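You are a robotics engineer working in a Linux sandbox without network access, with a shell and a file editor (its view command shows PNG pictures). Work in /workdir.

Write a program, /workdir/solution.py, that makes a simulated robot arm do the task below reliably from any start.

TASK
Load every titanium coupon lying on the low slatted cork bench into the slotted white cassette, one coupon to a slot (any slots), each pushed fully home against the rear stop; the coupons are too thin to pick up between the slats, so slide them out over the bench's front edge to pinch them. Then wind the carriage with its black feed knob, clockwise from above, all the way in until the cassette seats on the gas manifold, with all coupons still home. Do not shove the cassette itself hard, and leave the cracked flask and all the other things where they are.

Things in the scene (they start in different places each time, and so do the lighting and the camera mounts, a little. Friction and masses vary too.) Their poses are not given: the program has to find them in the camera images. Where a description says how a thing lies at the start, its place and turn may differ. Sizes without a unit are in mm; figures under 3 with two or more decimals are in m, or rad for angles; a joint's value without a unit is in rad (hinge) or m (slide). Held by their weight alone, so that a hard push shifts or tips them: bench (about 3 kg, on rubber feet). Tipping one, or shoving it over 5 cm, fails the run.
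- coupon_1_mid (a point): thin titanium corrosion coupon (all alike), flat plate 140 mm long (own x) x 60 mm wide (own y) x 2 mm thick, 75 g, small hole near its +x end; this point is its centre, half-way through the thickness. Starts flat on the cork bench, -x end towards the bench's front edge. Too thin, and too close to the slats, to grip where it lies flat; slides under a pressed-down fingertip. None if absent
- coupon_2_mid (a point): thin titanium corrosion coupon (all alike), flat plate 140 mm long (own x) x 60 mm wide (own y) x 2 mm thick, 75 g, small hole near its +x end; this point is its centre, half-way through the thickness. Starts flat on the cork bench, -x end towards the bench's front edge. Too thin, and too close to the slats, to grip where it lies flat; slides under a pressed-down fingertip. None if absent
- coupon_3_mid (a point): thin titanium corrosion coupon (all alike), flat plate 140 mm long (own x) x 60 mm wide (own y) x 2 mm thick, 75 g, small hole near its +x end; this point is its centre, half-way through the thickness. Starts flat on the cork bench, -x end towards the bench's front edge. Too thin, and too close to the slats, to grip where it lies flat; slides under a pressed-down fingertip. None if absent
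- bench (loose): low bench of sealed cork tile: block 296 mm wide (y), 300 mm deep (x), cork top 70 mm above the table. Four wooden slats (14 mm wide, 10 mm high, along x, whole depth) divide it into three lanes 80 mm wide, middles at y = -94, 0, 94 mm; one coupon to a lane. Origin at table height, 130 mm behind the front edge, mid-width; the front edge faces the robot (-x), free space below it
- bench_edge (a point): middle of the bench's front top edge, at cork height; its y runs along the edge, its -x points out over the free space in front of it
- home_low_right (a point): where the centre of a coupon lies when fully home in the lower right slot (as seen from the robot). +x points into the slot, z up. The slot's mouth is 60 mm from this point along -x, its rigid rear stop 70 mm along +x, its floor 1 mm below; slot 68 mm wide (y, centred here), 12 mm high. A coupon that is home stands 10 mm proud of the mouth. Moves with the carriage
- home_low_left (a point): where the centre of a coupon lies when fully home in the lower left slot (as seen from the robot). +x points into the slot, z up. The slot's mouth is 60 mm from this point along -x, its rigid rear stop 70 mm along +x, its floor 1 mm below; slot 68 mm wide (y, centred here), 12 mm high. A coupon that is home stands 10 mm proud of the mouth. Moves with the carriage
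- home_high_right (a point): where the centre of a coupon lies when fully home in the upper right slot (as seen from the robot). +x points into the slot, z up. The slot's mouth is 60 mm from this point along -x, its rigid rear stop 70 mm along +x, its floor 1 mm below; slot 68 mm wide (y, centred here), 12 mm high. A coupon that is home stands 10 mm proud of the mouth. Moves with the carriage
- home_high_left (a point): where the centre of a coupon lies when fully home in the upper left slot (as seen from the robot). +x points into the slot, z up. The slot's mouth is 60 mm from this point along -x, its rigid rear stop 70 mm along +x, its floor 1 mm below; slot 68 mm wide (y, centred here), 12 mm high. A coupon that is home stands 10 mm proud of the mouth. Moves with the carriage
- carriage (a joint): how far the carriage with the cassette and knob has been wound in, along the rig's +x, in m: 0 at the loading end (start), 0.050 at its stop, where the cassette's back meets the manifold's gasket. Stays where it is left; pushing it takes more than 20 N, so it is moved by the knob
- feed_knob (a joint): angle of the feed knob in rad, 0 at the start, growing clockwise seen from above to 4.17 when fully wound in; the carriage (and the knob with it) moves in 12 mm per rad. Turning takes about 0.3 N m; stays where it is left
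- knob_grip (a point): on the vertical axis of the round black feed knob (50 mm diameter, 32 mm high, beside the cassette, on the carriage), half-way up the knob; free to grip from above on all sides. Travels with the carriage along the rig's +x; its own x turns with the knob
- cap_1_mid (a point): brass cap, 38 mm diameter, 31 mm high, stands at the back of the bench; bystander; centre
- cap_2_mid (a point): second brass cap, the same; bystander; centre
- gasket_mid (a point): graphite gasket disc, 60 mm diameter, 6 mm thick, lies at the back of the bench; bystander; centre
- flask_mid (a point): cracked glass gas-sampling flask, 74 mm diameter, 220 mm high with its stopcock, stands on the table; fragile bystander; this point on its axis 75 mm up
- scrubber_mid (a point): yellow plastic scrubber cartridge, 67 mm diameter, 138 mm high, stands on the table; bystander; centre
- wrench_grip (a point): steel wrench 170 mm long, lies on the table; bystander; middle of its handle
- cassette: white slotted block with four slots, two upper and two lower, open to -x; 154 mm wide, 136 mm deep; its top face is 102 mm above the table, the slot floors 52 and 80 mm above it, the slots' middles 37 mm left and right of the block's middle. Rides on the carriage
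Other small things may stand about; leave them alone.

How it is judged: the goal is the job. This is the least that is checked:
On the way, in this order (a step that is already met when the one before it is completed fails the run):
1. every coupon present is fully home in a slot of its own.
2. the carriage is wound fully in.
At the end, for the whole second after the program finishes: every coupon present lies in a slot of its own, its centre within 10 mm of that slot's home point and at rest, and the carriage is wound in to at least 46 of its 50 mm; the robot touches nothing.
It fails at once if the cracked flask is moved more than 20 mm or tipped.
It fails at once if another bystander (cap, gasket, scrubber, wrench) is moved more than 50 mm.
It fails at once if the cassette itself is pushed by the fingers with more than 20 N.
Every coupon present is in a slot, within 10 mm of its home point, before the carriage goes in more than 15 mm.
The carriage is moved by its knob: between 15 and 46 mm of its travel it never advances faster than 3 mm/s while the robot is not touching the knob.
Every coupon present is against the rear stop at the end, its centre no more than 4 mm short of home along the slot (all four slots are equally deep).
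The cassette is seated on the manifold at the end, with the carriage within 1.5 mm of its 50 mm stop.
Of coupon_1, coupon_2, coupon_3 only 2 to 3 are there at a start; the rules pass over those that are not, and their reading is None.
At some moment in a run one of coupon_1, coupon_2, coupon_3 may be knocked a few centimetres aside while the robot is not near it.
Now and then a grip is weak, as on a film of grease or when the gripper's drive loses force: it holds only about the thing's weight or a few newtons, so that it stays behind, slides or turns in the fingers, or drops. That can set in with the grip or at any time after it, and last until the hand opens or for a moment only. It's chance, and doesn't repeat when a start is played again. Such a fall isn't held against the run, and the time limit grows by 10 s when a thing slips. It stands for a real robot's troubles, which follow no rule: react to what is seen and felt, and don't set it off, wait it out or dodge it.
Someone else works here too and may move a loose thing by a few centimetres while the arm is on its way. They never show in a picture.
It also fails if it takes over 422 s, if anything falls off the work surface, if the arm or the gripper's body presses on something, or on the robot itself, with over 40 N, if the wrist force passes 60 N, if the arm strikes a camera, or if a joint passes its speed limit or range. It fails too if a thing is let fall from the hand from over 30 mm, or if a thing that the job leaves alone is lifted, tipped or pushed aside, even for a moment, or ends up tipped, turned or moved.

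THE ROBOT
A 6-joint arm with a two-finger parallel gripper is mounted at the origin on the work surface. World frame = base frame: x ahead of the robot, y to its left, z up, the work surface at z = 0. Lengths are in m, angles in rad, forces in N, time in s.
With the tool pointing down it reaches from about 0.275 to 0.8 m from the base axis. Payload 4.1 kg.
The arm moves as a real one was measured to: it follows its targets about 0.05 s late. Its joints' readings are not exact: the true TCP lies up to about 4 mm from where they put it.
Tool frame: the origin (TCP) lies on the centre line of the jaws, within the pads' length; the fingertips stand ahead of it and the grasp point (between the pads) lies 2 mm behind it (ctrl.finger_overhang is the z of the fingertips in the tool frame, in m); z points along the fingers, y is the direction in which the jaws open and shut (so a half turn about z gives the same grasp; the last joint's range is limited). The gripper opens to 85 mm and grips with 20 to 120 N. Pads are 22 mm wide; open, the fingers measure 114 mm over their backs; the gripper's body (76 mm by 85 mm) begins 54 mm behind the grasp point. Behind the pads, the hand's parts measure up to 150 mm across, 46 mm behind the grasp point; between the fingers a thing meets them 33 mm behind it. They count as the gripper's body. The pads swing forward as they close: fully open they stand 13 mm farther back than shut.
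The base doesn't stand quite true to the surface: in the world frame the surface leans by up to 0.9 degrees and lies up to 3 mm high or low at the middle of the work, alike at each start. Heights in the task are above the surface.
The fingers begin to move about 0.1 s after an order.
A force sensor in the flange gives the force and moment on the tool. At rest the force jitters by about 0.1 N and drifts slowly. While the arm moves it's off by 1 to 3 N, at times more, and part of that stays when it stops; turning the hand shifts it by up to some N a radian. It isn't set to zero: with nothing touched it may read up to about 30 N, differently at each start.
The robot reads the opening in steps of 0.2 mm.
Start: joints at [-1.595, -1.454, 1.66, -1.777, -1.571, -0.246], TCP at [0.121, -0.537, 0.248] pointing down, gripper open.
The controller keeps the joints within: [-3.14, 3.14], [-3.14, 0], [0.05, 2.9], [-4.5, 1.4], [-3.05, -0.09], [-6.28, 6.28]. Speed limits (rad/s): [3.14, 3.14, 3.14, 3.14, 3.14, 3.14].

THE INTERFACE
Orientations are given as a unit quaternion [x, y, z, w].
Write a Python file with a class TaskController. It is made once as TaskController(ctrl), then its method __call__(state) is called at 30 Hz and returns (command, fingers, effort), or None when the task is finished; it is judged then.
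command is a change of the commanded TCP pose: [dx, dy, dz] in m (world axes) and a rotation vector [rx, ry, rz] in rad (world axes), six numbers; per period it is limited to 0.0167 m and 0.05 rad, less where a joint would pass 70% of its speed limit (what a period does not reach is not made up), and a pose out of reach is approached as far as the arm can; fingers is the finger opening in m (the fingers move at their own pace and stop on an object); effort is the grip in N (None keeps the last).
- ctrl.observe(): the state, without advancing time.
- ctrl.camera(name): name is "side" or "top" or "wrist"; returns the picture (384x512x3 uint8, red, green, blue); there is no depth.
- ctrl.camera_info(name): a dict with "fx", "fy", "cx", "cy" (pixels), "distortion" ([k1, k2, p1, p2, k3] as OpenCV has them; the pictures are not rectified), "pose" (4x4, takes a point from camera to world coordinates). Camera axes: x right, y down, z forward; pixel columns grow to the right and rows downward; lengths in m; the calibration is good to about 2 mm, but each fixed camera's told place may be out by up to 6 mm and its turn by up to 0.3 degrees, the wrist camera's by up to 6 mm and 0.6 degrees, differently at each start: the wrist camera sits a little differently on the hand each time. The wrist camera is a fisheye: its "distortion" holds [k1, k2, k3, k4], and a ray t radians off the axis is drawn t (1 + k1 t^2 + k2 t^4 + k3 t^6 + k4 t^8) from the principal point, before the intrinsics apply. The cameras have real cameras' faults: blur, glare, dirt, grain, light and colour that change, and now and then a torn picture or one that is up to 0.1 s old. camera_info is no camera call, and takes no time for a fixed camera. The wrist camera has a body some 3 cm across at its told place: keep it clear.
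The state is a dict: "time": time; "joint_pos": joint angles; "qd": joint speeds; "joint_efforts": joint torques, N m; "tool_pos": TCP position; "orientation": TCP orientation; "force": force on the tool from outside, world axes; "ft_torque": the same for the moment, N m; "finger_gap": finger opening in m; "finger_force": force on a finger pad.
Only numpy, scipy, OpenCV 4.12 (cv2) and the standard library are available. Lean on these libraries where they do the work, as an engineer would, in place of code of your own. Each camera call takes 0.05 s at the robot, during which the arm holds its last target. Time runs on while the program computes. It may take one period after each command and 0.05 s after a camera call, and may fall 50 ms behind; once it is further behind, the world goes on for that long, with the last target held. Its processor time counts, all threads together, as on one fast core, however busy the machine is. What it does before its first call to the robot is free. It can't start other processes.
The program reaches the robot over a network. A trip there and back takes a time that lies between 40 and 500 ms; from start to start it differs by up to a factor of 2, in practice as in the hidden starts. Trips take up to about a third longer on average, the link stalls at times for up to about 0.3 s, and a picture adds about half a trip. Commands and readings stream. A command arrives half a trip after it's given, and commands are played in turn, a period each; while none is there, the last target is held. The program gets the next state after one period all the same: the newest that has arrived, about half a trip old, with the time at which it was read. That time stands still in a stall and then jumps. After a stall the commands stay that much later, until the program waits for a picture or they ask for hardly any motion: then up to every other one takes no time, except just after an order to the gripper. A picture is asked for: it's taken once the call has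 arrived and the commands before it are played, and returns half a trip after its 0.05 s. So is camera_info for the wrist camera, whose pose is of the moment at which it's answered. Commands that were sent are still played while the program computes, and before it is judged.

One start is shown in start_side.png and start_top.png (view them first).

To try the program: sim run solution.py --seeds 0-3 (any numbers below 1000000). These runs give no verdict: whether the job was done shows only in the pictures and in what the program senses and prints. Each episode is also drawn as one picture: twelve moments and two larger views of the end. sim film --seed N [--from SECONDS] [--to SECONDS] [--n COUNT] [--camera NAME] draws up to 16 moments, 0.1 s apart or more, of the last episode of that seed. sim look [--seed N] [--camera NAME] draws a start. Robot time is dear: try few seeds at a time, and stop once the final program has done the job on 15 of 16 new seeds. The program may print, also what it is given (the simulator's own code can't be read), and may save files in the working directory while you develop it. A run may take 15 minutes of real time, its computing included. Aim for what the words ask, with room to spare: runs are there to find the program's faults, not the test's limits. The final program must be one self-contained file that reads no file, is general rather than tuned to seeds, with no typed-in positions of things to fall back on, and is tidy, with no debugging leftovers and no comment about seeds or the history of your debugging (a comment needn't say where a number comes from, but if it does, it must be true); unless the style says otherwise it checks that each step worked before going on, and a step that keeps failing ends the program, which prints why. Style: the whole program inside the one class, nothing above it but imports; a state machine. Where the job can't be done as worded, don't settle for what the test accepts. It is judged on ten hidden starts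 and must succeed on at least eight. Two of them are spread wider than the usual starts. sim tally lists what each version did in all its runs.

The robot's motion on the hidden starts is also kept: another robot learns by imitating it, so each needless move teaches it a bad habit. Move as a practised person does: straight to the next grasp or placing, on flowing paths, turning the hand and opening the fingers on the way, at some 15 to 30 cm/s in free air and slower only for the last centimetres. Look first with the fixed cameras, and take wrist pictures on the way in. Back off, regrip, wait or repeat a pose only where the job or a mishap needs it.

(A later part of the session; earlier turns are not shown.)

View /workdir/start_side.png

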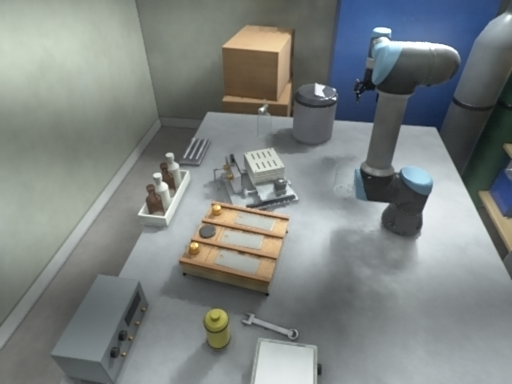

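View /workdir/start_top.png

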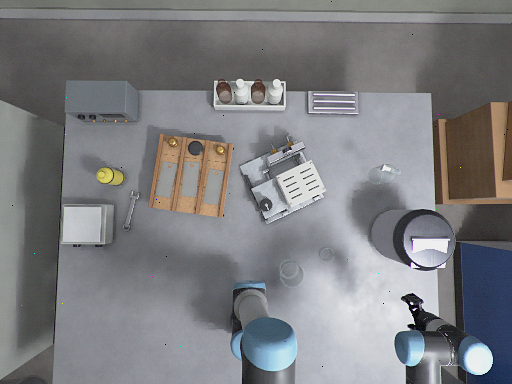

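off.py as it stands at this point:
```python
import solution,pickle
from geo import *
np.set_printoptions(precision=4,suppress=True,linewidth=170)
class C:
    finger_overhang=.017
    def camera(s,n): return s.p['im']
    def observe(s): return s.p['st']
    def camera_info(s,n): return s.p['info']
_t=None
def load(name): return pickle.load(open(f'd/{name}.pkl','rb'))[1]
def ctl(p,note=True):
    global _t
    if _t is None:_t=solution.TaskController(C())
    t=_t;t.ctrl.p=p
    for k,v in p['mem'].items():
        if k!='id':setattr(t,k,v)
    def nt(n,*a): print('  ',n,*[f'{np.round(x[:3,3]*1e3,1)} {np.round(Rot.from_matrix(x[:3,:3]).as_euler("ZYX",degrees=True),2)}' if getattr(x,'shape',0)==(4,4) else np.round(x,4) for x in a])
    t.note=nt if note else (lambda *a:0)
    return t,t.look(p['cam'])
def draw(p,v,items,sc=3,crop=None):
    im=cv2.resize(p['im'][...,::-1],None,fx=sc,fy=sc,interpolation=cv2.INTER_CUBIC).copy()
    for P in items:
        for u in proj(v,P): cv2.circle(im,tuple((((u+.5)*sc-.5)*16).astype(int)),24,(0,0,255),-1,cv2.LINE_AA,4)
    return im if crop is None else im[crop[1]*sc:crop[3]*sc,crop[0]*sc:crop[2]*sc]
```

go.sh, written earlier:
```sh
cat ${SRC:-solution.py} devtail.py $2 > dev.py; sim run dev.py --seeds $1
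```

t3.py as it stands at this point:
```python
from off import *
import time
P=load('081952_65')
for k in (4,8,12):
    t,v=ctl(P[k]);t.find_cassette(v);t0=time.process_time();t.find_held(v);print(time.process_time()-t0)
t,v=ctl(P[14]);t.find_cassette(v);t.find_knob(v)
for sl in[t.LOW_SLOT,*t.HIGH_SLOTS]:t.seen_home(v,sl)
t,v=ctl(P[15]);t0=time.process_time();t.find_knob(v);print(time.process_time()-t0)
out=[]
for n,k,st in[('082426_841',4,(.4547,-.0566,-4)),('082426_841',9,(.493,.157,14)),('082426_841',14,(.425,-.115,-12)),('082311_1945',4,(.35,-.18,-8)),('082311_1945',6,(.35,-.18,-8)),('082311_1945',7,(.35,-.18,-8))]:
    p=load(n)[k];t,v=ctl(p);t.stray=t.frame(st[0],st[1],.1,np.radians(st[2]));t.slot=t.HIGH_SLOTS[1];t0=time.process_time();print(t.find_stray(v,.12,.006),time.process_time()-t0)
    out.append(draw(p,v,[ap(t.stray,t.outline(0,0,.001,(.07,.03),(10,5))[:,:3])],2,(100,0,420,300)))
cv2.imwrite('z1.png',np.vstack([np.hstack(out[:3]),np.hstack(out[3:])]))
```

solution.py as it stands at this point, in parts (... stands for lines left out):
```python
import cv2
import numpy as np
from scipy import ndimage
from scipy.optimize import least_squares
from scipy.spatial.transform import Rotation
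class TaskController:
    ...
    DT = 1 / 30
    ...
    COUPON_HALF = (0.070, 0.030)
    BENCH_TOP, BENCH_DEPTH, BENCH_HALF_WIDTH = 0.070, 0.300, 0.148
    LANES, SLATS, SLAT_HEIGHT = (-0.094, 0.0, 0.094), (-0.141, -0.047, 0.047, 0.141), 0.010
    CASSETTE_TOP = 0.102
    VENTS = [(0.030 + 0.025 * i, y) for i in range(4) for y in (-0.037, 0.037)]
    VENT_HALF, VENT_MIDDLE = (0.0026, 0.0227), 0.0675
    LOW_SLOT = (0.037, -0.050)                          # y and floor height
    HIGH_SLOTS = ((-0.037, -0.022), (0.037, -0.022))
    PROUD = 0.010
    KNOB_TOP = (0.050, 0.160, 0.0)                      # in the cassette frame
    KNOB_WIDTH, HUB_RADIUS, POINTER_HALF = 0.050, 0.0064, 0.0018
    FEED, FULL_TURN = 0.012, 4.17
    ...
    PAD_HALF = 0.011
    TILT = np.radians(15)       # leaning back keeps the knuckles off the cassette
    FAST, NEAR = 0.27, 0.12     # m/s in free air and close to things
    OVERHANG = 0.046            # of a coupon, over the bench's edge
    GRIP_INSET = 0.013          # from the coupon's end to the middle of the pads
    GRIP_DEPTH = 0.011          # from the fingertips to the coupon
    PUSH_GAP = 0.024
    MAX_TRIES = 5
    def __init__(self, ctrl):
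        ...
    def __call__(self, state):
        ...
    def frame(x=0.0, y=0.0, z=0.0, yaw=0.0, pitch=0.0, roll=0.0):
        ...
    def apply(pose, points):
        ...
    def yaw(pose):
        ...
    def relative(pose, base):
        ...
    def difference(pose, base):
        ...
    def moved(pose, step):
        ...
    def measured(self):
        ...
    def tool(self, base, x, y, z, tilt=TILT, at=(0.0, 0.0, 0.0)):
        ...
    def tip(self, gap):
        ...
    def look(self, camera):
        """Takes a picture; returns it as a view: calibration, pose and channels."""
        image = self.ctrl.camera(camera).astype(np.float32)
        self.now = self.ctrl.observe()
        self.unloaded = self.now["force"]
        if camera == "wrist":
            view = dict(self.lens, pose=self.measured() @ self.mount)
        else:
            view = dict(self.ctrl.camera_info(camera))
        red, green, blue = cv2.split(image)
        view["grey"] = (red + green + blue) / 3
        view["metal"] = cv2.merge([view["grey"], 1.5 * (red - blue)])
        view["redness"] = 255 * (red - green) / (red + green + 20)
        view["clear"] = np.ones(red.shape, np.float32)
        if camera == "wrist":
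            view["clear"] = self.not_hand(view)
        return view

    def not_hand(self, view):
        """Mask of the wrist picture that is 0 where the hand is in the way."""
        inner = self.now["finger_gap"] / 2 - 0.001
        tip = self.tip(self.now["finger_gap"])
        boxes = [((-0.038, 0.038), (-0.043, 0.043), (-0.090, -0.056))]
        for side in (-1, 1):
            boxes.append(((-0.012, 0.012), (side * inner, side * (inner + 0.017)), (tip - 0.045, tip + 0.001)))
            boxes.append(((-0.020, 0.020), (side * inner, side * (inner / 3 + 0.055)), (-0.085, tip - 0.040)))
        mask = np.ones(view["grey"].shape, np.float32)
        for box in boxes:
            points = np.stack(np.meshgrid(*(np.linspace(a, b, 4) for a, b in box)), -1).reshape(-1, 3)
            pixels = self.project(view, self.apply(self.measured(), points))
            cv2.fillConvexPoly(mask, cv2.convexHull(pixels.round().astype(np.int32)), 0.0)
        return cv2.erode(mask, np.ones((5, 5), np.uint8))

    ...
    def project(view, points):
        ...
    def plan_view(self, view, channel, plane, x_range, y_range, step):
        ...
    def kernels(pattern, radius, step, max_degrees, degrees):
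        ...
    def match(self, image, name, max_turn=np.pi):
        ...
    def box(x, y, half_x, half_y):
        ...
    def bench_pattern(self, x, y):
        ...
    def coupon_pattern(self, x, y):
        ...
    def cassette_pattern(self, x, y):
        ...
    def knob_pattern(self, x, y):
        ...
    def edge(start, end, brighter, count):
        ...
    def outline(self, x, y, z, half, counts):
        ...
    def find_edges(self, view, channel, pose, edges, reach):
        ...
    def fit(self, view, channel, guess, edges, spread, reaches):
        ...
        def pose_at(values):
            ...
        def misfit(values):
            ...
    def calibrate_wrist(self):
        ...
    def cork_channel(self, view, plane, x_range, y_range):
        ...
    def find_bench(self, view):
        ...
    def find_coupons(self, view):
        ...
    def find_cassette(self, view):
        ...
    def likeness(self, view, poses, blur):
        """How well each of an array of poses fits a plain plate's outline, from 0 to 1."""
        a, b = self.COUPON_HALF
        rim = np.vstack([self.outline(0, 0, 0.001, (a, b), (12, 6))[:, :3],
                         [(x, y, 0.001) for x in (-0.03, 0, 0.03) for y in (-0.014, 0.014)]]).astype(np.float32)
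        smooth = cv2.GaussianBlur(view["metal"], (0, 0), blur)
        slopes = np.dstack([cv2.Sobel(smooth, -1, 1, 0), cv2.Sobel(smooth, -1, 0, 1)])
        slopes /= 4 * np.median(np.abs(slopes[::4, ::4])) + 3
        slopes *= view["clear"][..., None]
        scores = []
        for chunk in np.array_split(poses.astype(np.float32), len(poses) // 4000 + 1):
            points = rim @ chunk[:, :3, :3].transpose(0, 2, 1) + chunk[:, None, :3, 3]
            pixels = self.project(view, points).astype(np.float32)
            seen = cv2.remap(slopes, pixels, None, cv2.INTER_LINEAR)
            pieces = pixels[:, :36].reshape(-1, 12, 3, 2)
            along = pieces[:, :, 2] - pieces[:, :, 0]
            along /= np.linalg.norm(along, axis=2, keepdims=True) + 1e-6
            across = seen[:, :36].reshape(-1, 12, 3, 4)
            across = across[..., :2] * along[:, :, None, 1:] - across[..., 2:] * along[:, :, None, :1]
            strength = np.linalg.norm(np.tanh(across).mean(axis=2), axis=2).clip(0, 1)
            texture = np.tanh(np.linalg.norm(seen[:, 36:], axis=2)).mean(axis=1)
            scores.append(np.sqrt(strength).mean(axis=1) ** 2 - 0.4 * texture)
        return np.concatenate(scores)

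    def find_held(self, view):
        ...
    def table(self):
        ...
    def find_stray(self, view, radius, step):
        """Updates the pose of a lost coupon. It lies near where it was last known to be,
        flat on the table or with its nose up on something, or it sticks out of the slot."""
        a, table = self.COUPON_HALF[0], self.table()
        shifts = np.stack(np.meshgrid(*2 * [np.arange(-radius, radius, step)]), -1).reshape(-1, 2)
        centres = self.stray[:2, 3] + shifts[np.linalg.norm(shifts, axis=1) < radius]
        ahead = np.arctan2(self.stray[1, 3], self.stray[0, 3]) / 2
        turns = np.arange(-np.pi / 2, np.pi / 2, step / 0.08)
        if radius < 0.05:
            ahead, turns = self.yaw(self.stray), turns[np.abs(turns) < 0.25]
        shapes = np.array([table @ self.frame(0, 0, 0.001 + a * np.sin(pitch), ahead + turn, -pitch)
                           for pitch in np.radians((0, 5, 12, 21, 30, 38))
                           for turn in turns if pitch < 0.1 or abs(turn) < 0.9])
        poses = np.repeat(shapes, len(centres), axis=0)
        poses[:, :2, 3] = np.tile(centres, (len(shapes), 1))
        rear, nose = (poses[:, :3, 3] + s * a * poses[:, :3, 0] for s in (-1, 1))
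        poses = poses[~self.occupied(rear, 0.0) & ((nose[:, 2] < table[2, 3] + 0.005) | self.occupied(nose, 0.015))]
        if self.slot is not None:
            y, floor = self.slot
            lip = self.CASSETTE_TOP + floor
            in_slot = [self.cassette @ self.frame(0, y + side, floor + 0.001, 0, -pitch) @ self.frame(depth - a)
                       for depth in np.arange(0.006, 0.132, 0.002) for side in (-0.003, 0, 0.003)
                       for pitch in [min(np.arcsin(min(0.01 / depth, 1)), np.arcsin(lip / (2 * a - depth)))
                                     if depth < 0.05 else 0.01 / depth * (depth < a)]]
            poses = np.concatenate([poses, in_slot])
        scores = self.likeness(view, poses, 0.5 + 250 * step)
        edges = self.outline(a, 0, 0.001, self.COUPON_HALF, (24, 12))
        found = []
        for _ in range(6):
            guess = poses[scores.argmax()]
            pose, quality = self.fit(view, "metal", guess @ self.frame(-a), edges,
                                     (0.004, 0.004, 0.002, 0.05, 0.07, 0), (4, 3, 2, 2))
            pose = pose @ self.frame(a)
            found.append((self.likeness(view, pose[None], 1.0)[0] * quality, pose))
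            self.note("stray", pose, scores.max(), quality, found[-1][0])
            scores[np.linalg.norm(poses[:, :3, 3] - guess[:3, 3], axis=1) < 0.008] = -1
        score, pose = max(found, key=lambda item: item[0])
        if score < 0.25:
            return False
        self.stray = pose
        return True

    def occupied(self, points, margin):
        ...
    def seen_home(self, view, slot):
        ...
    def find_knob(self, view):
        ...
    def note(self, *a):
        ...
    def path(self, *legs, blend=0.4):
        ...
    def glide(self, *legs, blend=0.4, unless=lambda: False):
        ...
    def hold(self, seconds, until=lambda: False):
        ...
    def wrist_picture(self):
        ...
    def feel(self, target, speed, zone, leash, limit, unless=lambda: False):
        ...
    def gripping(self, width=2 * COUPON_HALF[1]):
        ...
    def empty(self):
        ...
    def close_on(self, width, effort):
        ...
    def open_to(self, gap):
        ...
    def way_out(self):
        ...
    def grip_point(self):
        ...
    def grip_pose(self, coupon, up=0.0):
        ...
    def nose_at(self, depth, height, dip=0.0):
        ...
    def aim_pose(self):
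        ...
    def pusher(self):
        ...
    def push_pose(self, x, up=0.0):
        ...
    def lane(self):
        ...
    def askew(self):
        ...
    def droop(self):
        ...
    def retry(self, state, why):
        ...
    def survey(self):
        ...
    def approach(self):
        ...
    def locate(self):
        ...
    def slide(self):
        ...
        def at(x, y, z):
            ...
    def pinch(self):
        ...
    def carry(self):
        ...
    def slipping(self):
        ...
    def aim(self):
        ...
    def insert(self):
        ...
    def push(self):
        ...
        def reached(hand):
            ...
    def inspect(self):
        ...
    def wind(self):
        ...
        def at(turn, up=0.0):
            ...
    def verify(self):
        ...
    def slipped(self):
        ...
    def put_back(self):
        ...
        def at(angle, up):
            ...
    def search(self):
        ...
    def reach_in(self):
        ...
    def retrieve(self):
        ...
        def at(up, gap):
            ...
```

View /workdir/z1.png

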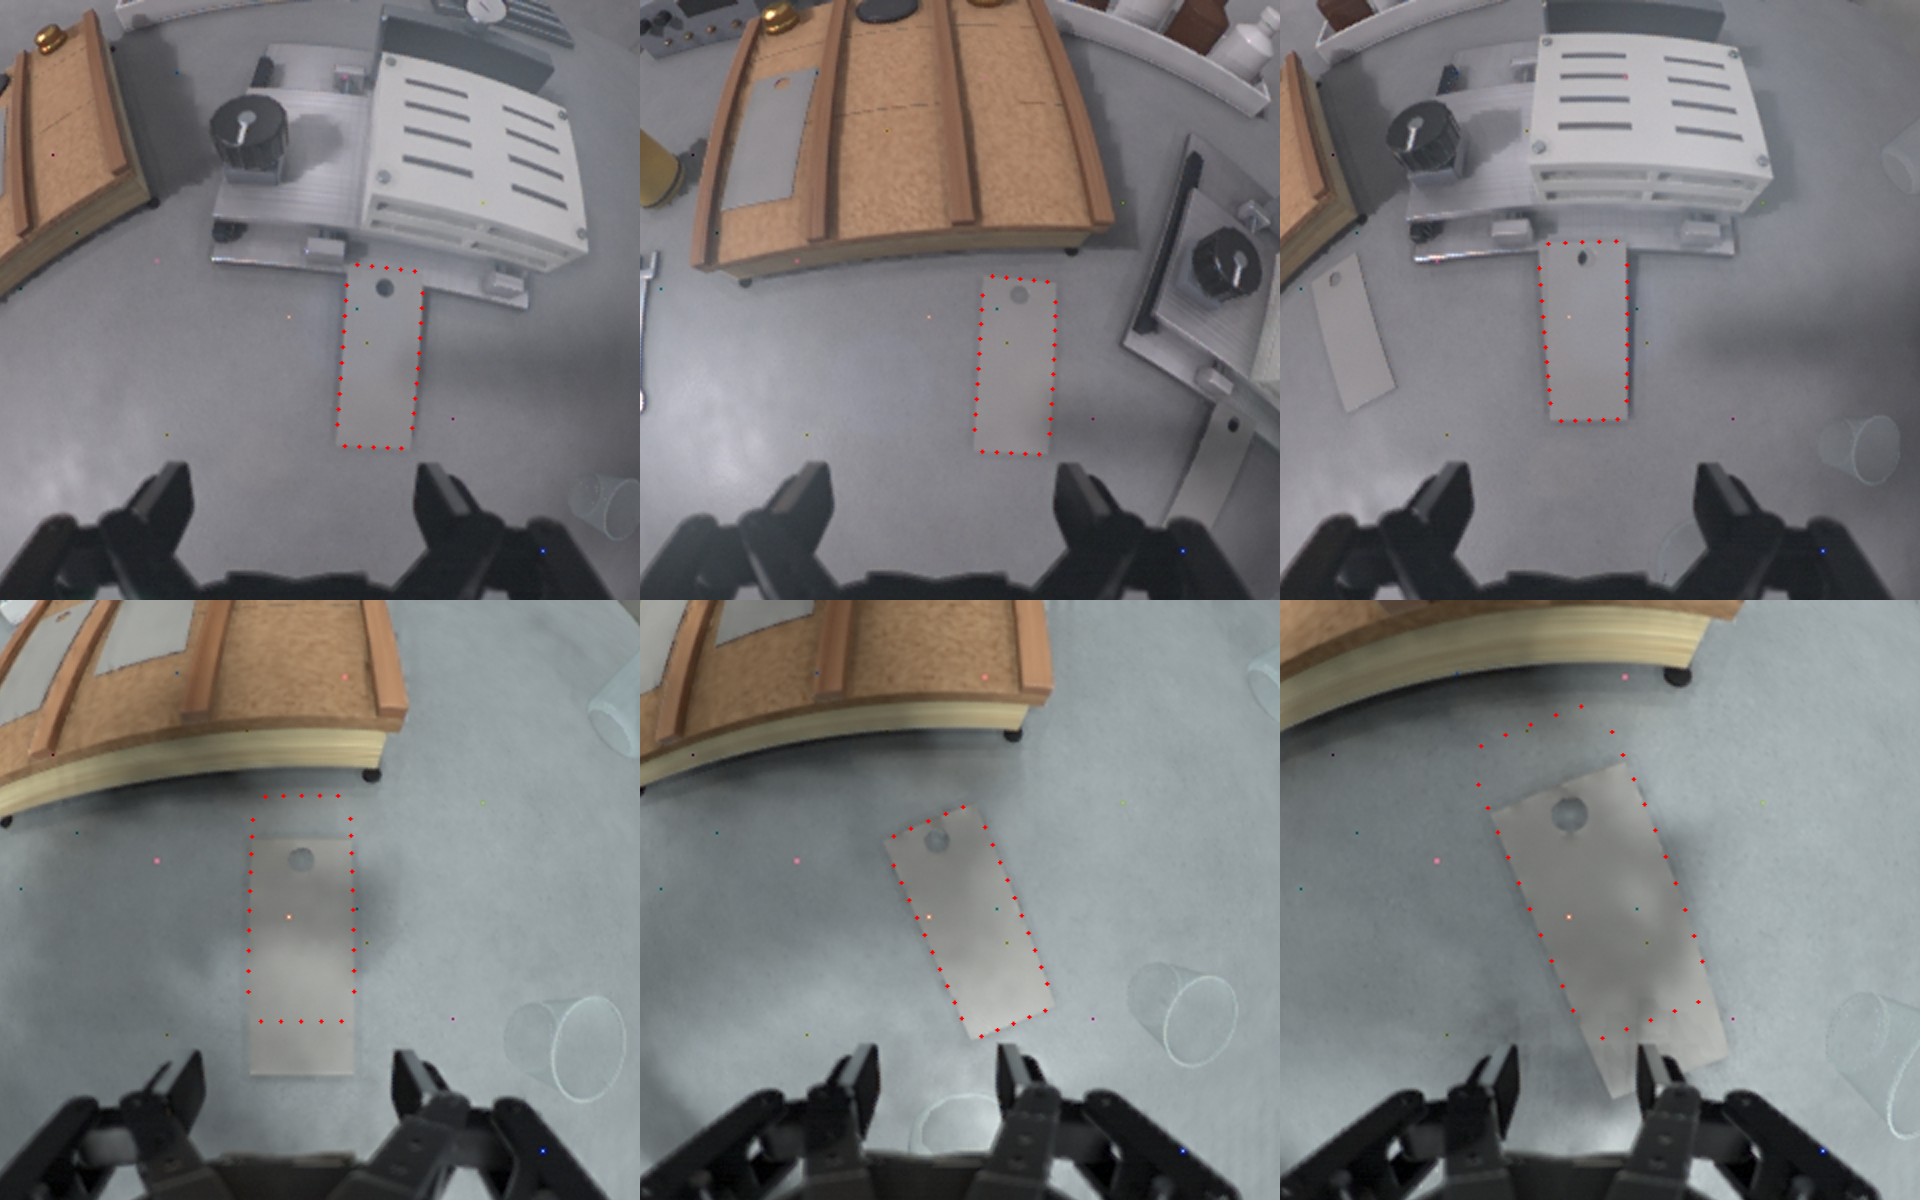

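```bash
cd /workdir; python3 - <<'E'
s=open('solution.py').read()
s=s.replace('''        slopes /= 4 * np.median''','''        shading = cv2.medianBlur(np.ascontiguousarray(slopes[2::4, 2::4]), 5)
        slopes -= cv2.resize(shading, slopes.shape[1::-1])
        slopes /= 4 * np.median''')
open('solution.py','w').write(s)
E
python3 - <<'E'
from off import *
p=load('082311_1945')[4];t,v=ctl(p)
for x in np.arange(.335,.395,.005):
    q=t.table()@t.frame(x,-.177-(x-.355)*.14,.001,np.radians(-8))
    print(round(x,3),t.likeness(v,q[None],2),t.likeness(v,q[None],1),t.occupied(ap(q,np.array([[-.07,0,0],[.07,0,0]])),0))
print(t.table(),t.cassette,t.bench)
cv2.imwrite('z1.png',np.hstack([v['grey']*(.5+.5*v['clear']),128+3*v['metal'][...,1]]))
E
```

View /workdir/z1.png

```text
0.335 [0.2692] [0.2783] [False False]
0.34 [0.3699] [0.3697] [False False]
0.345 [0.4187] [0.4092] [False False]
0.35 [0.4343] [0.4962] [False False]
0.355 [0.5533] [0.5649] [False False]
0.36 [0.5697] [0.548] [False False]
0.365 [0.5534] [0.499] [False False]
0.37 [0.4452] [0.4483] [False False]
0.375 [0.5013] [0.5325] [False False]
0.38 [0.5088] [0.4732] [False False]
0.385 [0.5349] [0.5294] [False False]
0.39 [0.4732] [0.4981] [False False]
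[[ 1.      0.      0.      0.    ]
 [ 0.      1.      0.      0.    ]
 [-0.      0.      1.     -0.0001]
 [ 0.      0.      0.      1.    ]] [[ 0.9847 -0.1745  0.      0.4738]
 [ 0.1745  0.9847  0.      0.1817]
 [ 0.      0.      1.      0.102 ]
 [ 0.      0.      0.      1.    ]] [[ 0.9906  0.1365  0.0044  0.4784]
 [-0.1365  0.9906 -0.0016 -0.0977]
 [-0.0046  0.001   1.      0.0697]
 [ 0.      0.      0.      1.    ]]
[ WARN:0@0.824] global loadsave.cpp:1063 imwrite_ Unsupported depth image for selected encoder is fallbacked to CV_8U.
```

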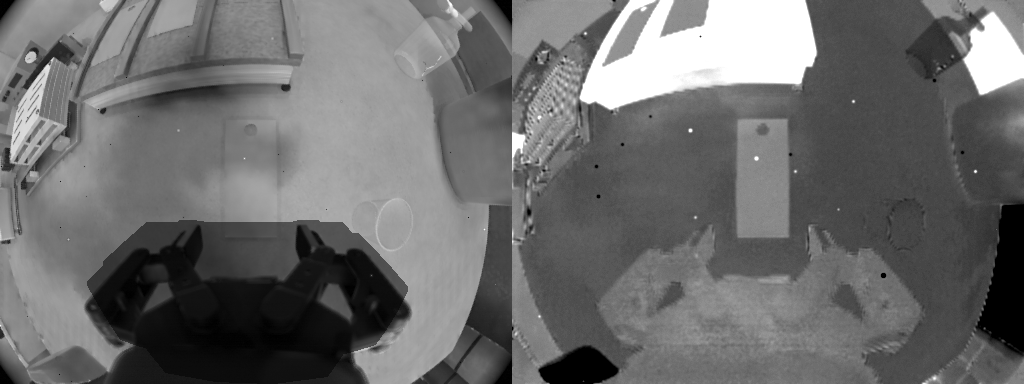

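```bash
cd /workdir; python3 - <<'E'
s=open('solution.py').read()
s=s.replace("[((-0.038, 0.038), (-0.043, 0.043), (-0.090, -0.056))]","[((-0.031, 0.031), (-0.043, 0.043), (-0.110, -0.074))]")
s=s.replace("(tip - 0.045, tip + 0.001)","(tip - 0.050, tip + 0.001)").replace("((-0.020, 0.020), (side * inner, side * (inner / 3 + 0.055)), (-0.085, tip - 0.040))","((-0.018, 0.018), (side * inner, side * (inner / 3 + 0.055)), (-0.085, tip - 0.050))")
s=s.replace("1.5 * (red - blue)","2 * (red - blue)")
s=s.replace("slopes /= 4 * np.median(np.abs(slopes[::4, ::4])) + 3","slopes /= 4 * np.median(np.abs(slopes[::4, ::4]), axis=(0, 1)) + 4")
s=s.replace('''        poses = poses[~self.occupied(rear, 0.0) & ((nose[:, 2] < table[2, 3] + 0.005) | self.occupied(nose, 0.015))]
''','''        raised = nose[:, 2] - table[2, 3]
        propped = np.where(raised < 0.02, self.occupied(nose, 0.008), self.occupied(nose, -0.004))
        poses = poses[~self.occupied(rear, 0.0) & ((raised < 0.005) | propped)]
''')
open('solution.py','w').write(s)
E
cat >> t3.py <<'E'
a=[]
for k in (2,3,8):
    t,v=ctl(P[k]);a.append((v['grey']*(.5+.5*v['clear'])+40).clip(0,255).astype('u1'))
cv2.imwrite('z2.png',np.hstack(a))
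E
OMP_NUM_THREADS=1 python3 t3.py; sh go.sh 3,12,19
```

View /workdir/z2.png

```text
   cassette [563.5 174.9 103.5] [-2.37 -0.   -0.08] 0.2703 1.0
   held [ -3.5   0.6 -12.3] [-1.68 12.74 -0.44] 0.1902 0.6032
0.11090054100000002
   cassette [563.6 175.  103.4] [-2.42 -0.03 -0.1 ] 0.2733 1.0
   held [ 8.1 -0.1  3.4] [0.18 0.74 0.  ] 0.8512 0.7727
0.05336915299999989
   cassette [563.9 175.3 104.1] [-2.28  0.09 -0.04] 0.2435 1.0
   held [ 1.1 -0.   1. ] [-0.17 -1.63  0.  ] 0.8384 0.9531
0.05098725900000001
   cassette [564.  174.9 103.7] [-2.29  0.15 -0.05] 0.279 1.0
   knob [-0.6  0.2  0. ] [0.5 0.  0. ] 0.3955 0.9167 -0.0088
   home [ 0.037 -0.05 ] 0.1319
   home [-0.037 -0.022] 0.3737
   home [ 0.037 -0.022] 0.3681
   knob [48.6 -1.2  0. ] [121.36   0.     0.  ] 0.4757 1.0 4.1651
0.26968586699999997
   stray [ 426.9 -111.6    8.5] [-7.64 -6.63 -0.  ] 0.8118 0.8333 0.6618
   stray [ 426.9 -111.6    8.5] [-7.64 -6.69  0.  ] 0.7426 0.8333 0.6618
   stray [ 418.8 -110.5    7.4] [-7.73 -6.3   0.01] 0.7379 0.6944 0.4981
   stray [ 426.8 -111.6    8.4] [-7.59 -7.01 -0.  ] 0.7022 0.8333 0.6619
   stray [ 426.9 -111.6    8.5] [-7.64 -6.61  0.  ] 0.6485 0.8333 0.6617
   stray [ 426.9 -111.6    8.1] [-7.64 -6.65 -0.37] 0.621 0.8333 0.6627
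True 1.7260981330000003
   stray [480.5  97.8   1.9] [10.76  1.47 -0.  ] 0.9427 1.0 0.9229
   stray [480.5  97.8   1.9] [10.78  1.36  0.  ] 0.6572 1.0 0.9228
   stray [506.6 103.    2.4] [11.36 -0.67  0.  ] 0.6214 0.6806 0.4305
   stray [506.3 103.    2.7] [11.42 -1.02  0.17] 0.6134 0.6806 0.432
   stray [506.4 103.    2.5] [11.45 -1.16  0.17] 0.5409 0.6806 0.4322
   stray [505.8 103.    3.6] [11.5  -1.47  1.3 ] 0.5002 0.6944 0.4457
True 1.299080348
   stray [ 423.5 -112.3   11.1] [-7.58 -3.51  0.02] 0.8105 0.6944 0.5181
   stray [ 423.7 -112.3   11.5] [-7.5  -2.45  0.  ] 0.6587 0.6944 0.512
   stray [ 439.  -116.5   34.8] [ -9.59 -24.94   0.21] 0.6268 0.75 0.4652
   stray [ 439.  -116.5   34.9] [ -9.61 -25.4   -1.01] 0.6127 0.75 0.4665
   stray [ 439.  -116.5   34.9] [ -9.6  -24.85  -0.73] 0.6088 0.75 0.464
   stray [ 455.8 -120.9   25.4] [-12.28   5.85  -0.  ] 0.6086 0.5972 0.3418
True 1.2456823539999995
   stray [ 356.2 -177.2   -0.2] [-7.95  1.59 -0.  ] 0.8874 1.0 0.8953
   stray [ 356.2 -177.2   -0.2] [-7.95  1.61  0.  ] 0.6856 1.0 0.8953
   stray [ 351.6 -176.6   -0.3] [-7.94  1.38  0.  ] 0.6294 0.8333 0.6349
   stray [ 356.2 -177.2   -0.2] [-7.95  1.56  0.  ] 0.5821 1.0 0.8956
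   stray [ 392.1 -182.2   -1.2] [-7.77  1.14  0.  ] 0.5372 0.7222 0.3148
   stray [ 378.7 -180.3   -0.6] [-7.98  2.38  0.  ] 0.4936 0.7361 0.408
True 0.9947408849999997
   stray [ 345.6 -195.2   -2. ] [14.98 -0.68 -0.  ] 0.8855 1.0 0.8706
   stray [ 345.6 -195.2   -2.1] [14.97 -0.65 -0.  ] 0.7974 1.0 0.8706
   stray [ 361.8 -190.9   -1.7] [14.92 -0.25 -0.  ] 0.5184 0.6667 0.3508
   stray [ 342.2 -196.1   -2.3] [15.   -1.04  0.  ] 0.5104 0.8235 0.6306
   stray [ 396.3 -181.6   -1.1] [15.02 -0.62  0.15] 0.4674 0.5694 0.2865
   stray [492.2 223.8  85.3] [12.77  2.93  0.  ] 0.4521 0.4722 0.0903
True 0.9112699360000001
   stray [ 347.6 -194.    -1.8] [13.66 -0.21  0.  ] 0.6864 1.0 0.814
   stray [ 378.3 -186.6   -1.3] [13.63 -0.15 -0.  ] 0.452 0.7083 0.3293
   stray [ 363.7 -190.1   -1.6] [13.69  0.07  0.  ] 0.4328 0.7692 0.3809
   stray [ 340.7 -195.7   -1.7] [13.7  -0.23  0.  ] 0.4008 0.8095 0.4854
   stray [ 327.3 -198.9   -1.7] [13.68 -0.26  0.  ] 0.3904 0.8167 0.3716
   stray [ 409.  -179.3   -0.9] [13.38 -1.09  0.  ] 0.3676 0.5278 0.1985
True 1.036183779
seed 3: ran (50.75 s, 1.23 s of it while the program computed)
  peaks (forces smoothed over 0.04 s; joint_speed as a share of its limit): {'wrist_N': 25.32, 'joint_speed': 0.32}; upsets: ['coupon_3 knocked at 37.4 s']
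  printed:
    id 083356_773
      0.3 survey: bench [389.  280.6  70. ] [0.21 0.   0.  ] 0.7386 0.9762
      0.3 survey: cassette [ 563.4 -293.8  102. ] [-0.19  0.    0.  ] 0.2431 1.0000
      0.3 survey: coupon [124.3 -92.4   1. ] [-4.31  0.    0.  ] 0.7869 1.0000
      0.3 survey: coupon [120.4   2.3   1. ] [-2.03  0.    0.  ] 0.7802 1.0000
      0.3 survey: coupon [93.1 93.8  1. ] [-0.73  0.    0.  ] 0.7708 1.0000
      5.9 locate: bench [390.6 282.7  73.1] [0.31 0.42 0.09] 0.6688 0.9610
      5.9 locate: coupon [121.1   2.    1. ] [-1.77  0.    0.  ] 0.7863 1.0000
      5.9 locate: coupon [124.4 -92.1   1. ] [-4.14  0.    0.  ] 0.7755 1.0000
      5.9 locate: coupon [92.9 93.4  1. ] [-0.26  0.    0.  ] 0.7418 1.0000
      8.6 slide: touch -0.0024 3.9896
      11.5 locate: bench [389.9 282.9  70.5] [0.41 0.43 0.09] 0.5688 0.8462
      11.5 locate: coupon [121.    1.7   1. ] [-1.7  0.   0. ] 0.7975 0.9688
      11.5 locate: coupon [93.1 93.7  1. ] [-0.13  0.    0.  ] 0.7234 0.9844
      11.5 locate: coupon [ 23.3 -94.8   1. ] [-3.04  0.    0.  ] 0.5055 1.0000
      15.8 aim: cassette [ 563.1 -291.8   97.8] [-0.1   0.16  0.42] 0.2432 1.0000
      15.8 aim: held [ 1.1  0.  -2.1] [-0.22 -0.4   0.  ] 0.8195 1.0000
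      19.3 insert: inserted 0.0948 None [-0.8219 -0.9067  0.7029]
      22.6 push: stop -0.0096 5.0583
      25.9 locate: bench [390.6 284.6  69.7] [0.16 0.33 0.11] 0.6906 0.9351
      25.9 locate: coupon [92.5 92.2  1. ] [-0.49  0.    0.  ] 0.7932 1.0000
      25.9 locate: coupon [120.9   1.2   1. ] [-1.72  0.    0.  ] 0.7523 1.0000
      27.7 slide: touch 0.0011 3.0817
      30.6 locate: bench [390.7 284.9  70.2] [0.16 0.34 0.12] 0.5921 0.8133
      30.6 locate: coupon [92.4 92.1  1. ] [-0.49  0.    0.  ] 0.7942 1.0000
      30.6 locate: coupon [23.9 -0.9  1. ] [-1.23  0.    0.  ] 0.4990 1.0000
      35.0 aim: cassette [ 563.2 -292.1   99. ] [-0.01  0.19  0.54] 0.2326 1.0000
      35.0 aim: held [ 0.1 -0.4 -1. ] [ 0.39 -2.57 -0.01] 0.8293 0.8281
      36.5 insert: inserted 0.0009 6.7776 [-7.1736 -0.6889  0.4151]
    37.4 s: the coupon catches on the slot.
      38.0 aim: cassette [ 564.9 -292.    98.7] [-0.05  0.14  0.52] 0.2312 1.0000
      38.0 aim: held [-0.2 -0.4 -1.7] [ 0.46 -3.45 -0.05] 0.8251 0.8125
      39.6 insert: inserted 0.0004 7.7029 [-7.2789 -0.6077  1.7702]
    40.4 s: the coupon catches on the slot.
      41.0 aim: cassette [ 566.6 -292.1   98.8] [-0.01  0.14  0.55] 0.2565 1.0000
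      41.0 aim: held [-0.2 -0.5 -1.6] [ 0.57 -3.58 -0.06] 0.8196 0.7969
      42.5 insert: inserted 0.0004 4.1533 [-3.5656 -0.4357 -0.142 ]
    43.3 s: the coupon catches on the slot.
      43.9 aim: cassette [ 568.4 -292.1   98.7] [-0.    0.12  0.56] 0.2494 1.0000
      43.9 aim: held [-0.3 -0.6 -1.9] [ 0.6  -3.79 -0.06] 0.8183 0.8281
      45.4 insert: inserted 0.0001 4.4472 [-3.8799  0.2765  0.8694]
    46.3 s: the coupon catches on the slot.
      46.8 aim: cassette [ 570.2 -292.1   98.7] [-0.02  0.14  0.55] 0.2533 1.0000
      46.8 aim: held [-0.  -0.5 -1.2] [ 0.5  -3.23 -0.01] 0.8343 0.7812
      48.3 insert: inserted 0.0006 6.6190 [-6.7078  0.2838  0.5008]
    Giving up: the coupon catches on the slot.
seed 12: ran (65.29 s, 1.56 s of it while the program computed)
  peaks (forces smoothed over 0.04 s; joint_speed as a share of its limit): {'wrist_N': 28.4, 'joint_speed': 0.42}; upsets: ['coupon_1 knocked at 16.7 s']
  printed:
    id 083356_705
      0.3 survey: bench [493.7 231.8  70. ] [-5.68  0.    0.  ] 0.8093 1.0000
      0.3 survey: cassette [ 460.9 -259.2  102. ] [3.02 0.   0.  ] 0.2511 1.0000
      0.3 survey: coupon [101.   -0.4   1. ] [-0.08  0.    0.  ] 0.7229 1.0000
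      0.3 survey: coupon [137.2  90.7   1. ] [-3.  0.  0.] 0.7133 1.0000
      6.5 locate: bench [495.5 227.4  71.7] [-4.81  0.11  0.51] 0.7577 1.0000
      6.5 locate: coupon [100.8  -1.    1. ] [-0.26  0.    0.  ] 0.7314 1.0000
      6.5 locate: coupon [137.   89.4   1. ] [-2.93  0.    0.  ] 0.7238 1.0000
      9.2 slide: touch -0.0017 5.2893
      11.9 locate: bench [494.4 228.   70. ] [-4.78  0.26  0.52] 0.6791 0.8846
      11.9 locate: coupon [137.3  89.6   1. ] [-2.93  0.    0.  ] 0.7216 1.0000
      11.9 locate: coupon [24.1 -1.1  1. ] [0.31 0.   0.  ] 0.4674 1.0000
      16.4 aim: cassette [ 461.8 -264.7   99.2] [3.73 0.04 0.3 ] 0.2603 1.0000
      16.4 aim: held [ 6.8 -0.2  0.2] [0.05 0.4  0.  ] 0.8427 0.7500
      20.2 insert: inserted 0.1002 None [1.6454 0.2108 0.0366]
      23.5 push: stop -0.0096 4.4554
      26.9 locate: bench [496.2 227.9  69.9] [-4.82  0.23  0.56] 0.7532 0.9870
      26.9 locate: coupon [187.5 100.9   1. ] [-2.26  0.    0.  ] 0.5838 1.0000
      29.6 slide: touch 0.0000 4.6720
      33.3 locate: bench [495.6 228.3  69.5] [-4.74  0.24  0.55] 0.6613 0.8267
      33.3 locate: coupon [25.5 91.4  1. ] [ 1.39  0.   -0.  ] 0.4735 1.0000
      38.3 aim: cassette [ 460.6 -264.9   99.1] [ 3.8  -0.02  0.39] 0.2268 1.0000
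      38.3 aim: held [ 0.7 -0.3  0.3] [ 0.07 -0.13 -0.01] 0.8425 1.0000
      42.2 insert: inserted 0.0942 None [-0.7652 -0.4352  0.0527]
      45.9 push: stop -0.0096 3.7765
      47.6 inspect: cassette [ 461.8 -265.3   99.1] [3.76 0.06 0.36] 0.2263 1.0000
      47.6 inspect: home (-0.037, -0.022) 0.1937
      47.6 inspect: home (0.037, -0.022) 0.7095
      51.5 wind: wound 1.6033 [ 0.9979 -0.9062  0.    ] [-9.5618 -0.5062 18.7248] 0.9431
      53.4 verify: knob [21.7 -1.9  0. ] [-90.89   0.     0.  ] 0.7670 1.0000 1.5863
    53.4 s: the knob is short of its stop.
      56.3 wind: wound 1.3000 [0.6436 0.5371 0.    ] [17.0241  8.0961 -6.6988] 0.9156
      58.1 verify: knob [37.3 -2.2  0. ] [-164.63    0.      0.  ] 0.6025 0.9444 2.8733
    58.1 s: the knob is short of its stop.
      61.8 wind: wound 1.3964 [ 2.3451 -1.0635  0.    ] [ 0.074  -5.4764 13.0368] 0.9032
      63.7 verify: knob [51.8 -2.3  0. ] [121.75   0.     0.  ] 0.7801 1.0000 4.1582
    Done: 2 coupons home, carriage in by 49.9 mm.
seed 19: ran (60.13 s, 1.26 s of it while the program computed)
  peaks (forces smoothed over 0.04 s; joint_speed as a share of its limit): {'wrist_N': 18.87, 'joint_speed': 0.41}; upsets: ['coupon_3 knocked at 25.4 s']
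  printed:
    id 083356_705
      0.4 survey: bench [458.2 260.9  70. ] [-19.92   0.     0.  ] 0.8358 1.0000
      0.4 survey: cassette [ 448.2 -154.1  102. ] [-16.85   0.     0.  ] 0.2475 1.0000
      0.4 survey: coupon [122.    2.5   1. ] [-0.55  0.    0.  ] 0.7099 1.0000
      0.4 survey: coupon [111.7 -92.    1. ] [-3.89  0.    0.  ] 0.6955 1.0000
      6.2 locate: bench [458.6 254.9  73.4] [-19.94  -0.14   0.03] 0.7259 0.9872
      6.2 locate: coupon [122.   1.   1.] [-0.45  0.    0.  ] 0.6918 1.0000
      6.2 locate: coupon [111.8 -92.7   1. ] [-3.68  0.    0.  ] 0.6807 0.9844
      9.6 slide: touch -0.0043 3.4130
      12.6 locate: bench [457.1 256.   69.2] [-19.91  -0.18   0.03] 0.6684 0.8846
      12.6 locate: coupon [121.9   0.9   1. ] [-0.5  0.   0. ] 0.7082 1.0000
      12.6 locate: coupon [ 23.6 -94.8   1. ] [-3.  0.  0.] 0.4441 1.0000
      16.3 aim: cassette [ 444.9 -161.2   99.3] [-16.9   -0.24   0.27] 0.2258 1.0000
      16.3 aim: held [ 0.9  0.1 -1.9] [-0.03 -0.66  0.  ] 0.7957 0.9697
      20.3 insert: inserted 0.0945 None [ 0.0282 -0.5957  0.1253]
      24.0 push: stop -0.0094 3.8141
      26.7 locate: bench [458.5 255.4  69.1] [-19.84  -0.14   0.41] 0.7574 0.9740
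      26.7 locate: coupon [121.6   1.6   1. ] [-0.61  0.    0.  ] 0.6842 1.0000
      28.9 slide: touch 0.0003 4.6231
      31.9 locate: bench [457.3 255.1  69.5] [-19.76  -0.14   0.46] 0.6699 0.7821
      31.9 locate: coupon [24.4  0.3  1. ] [-0.27  0.   -0.  ] 0.4472 1.0000
    33.5 s: the coupon slips in the fingers.
      34.2 slipped: held [ 4.2 -0.1 -9.6] [-0.01  0.82 -0.  ] 0.8690 0.9706
      36.5 locate: bench [457.6 255.7  68.8] [-19.84  -0.16   0.47] 0.6673 0.8333
      36.5 locate: coupon [24.4 -0.6  1. ] [0.38 0.   0.  ] 0.4463 1.0000
      40.7 aim: cassette [ 443.9 -161.6   99.7] [-16.89  -0.21   0.26] 0.2593 1.0000
      40.7 aim: held [ 0.5 -0.2 -1.5] [ 0.13 -1.82 -0.01] 0.7947 0.9231
      44.6 insert: inserted 0.0943 None [-0.4506 -0.3025  1.1196]
      48.3 push: stop -0.0094 3.5527
      49.8 inspect: cassette [ 445.1 -162.    98.8] [-16.97  -0.18   0.22] 0.2516 1.0000
      49.8 inspect: home (-0.037, -0.022) 0.2582
      49.8 inspect: home (0.037, -0.022) 0.0634
      56.6 wind: wound 4.3089 [ 0.0166 -0.7424  0.    ] [ 1.9047 -3.208   2.5032] 1.0716
      58.5 verify: knob [50.4 -1.4  0. ] [121.6   0.    0. ] 0.5995 1.0000 4.1609
    Done: 2 coupons home, carriage in by 49.9 mm.
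seed 3 drawn, picture: /workdir/pics/film_10_3.png
seed 12 drawn, picture: /workdir/pics/film_10_12.png
seed 19 drawn, picture: /workdir/pics/film_10_19.png
3 run
```

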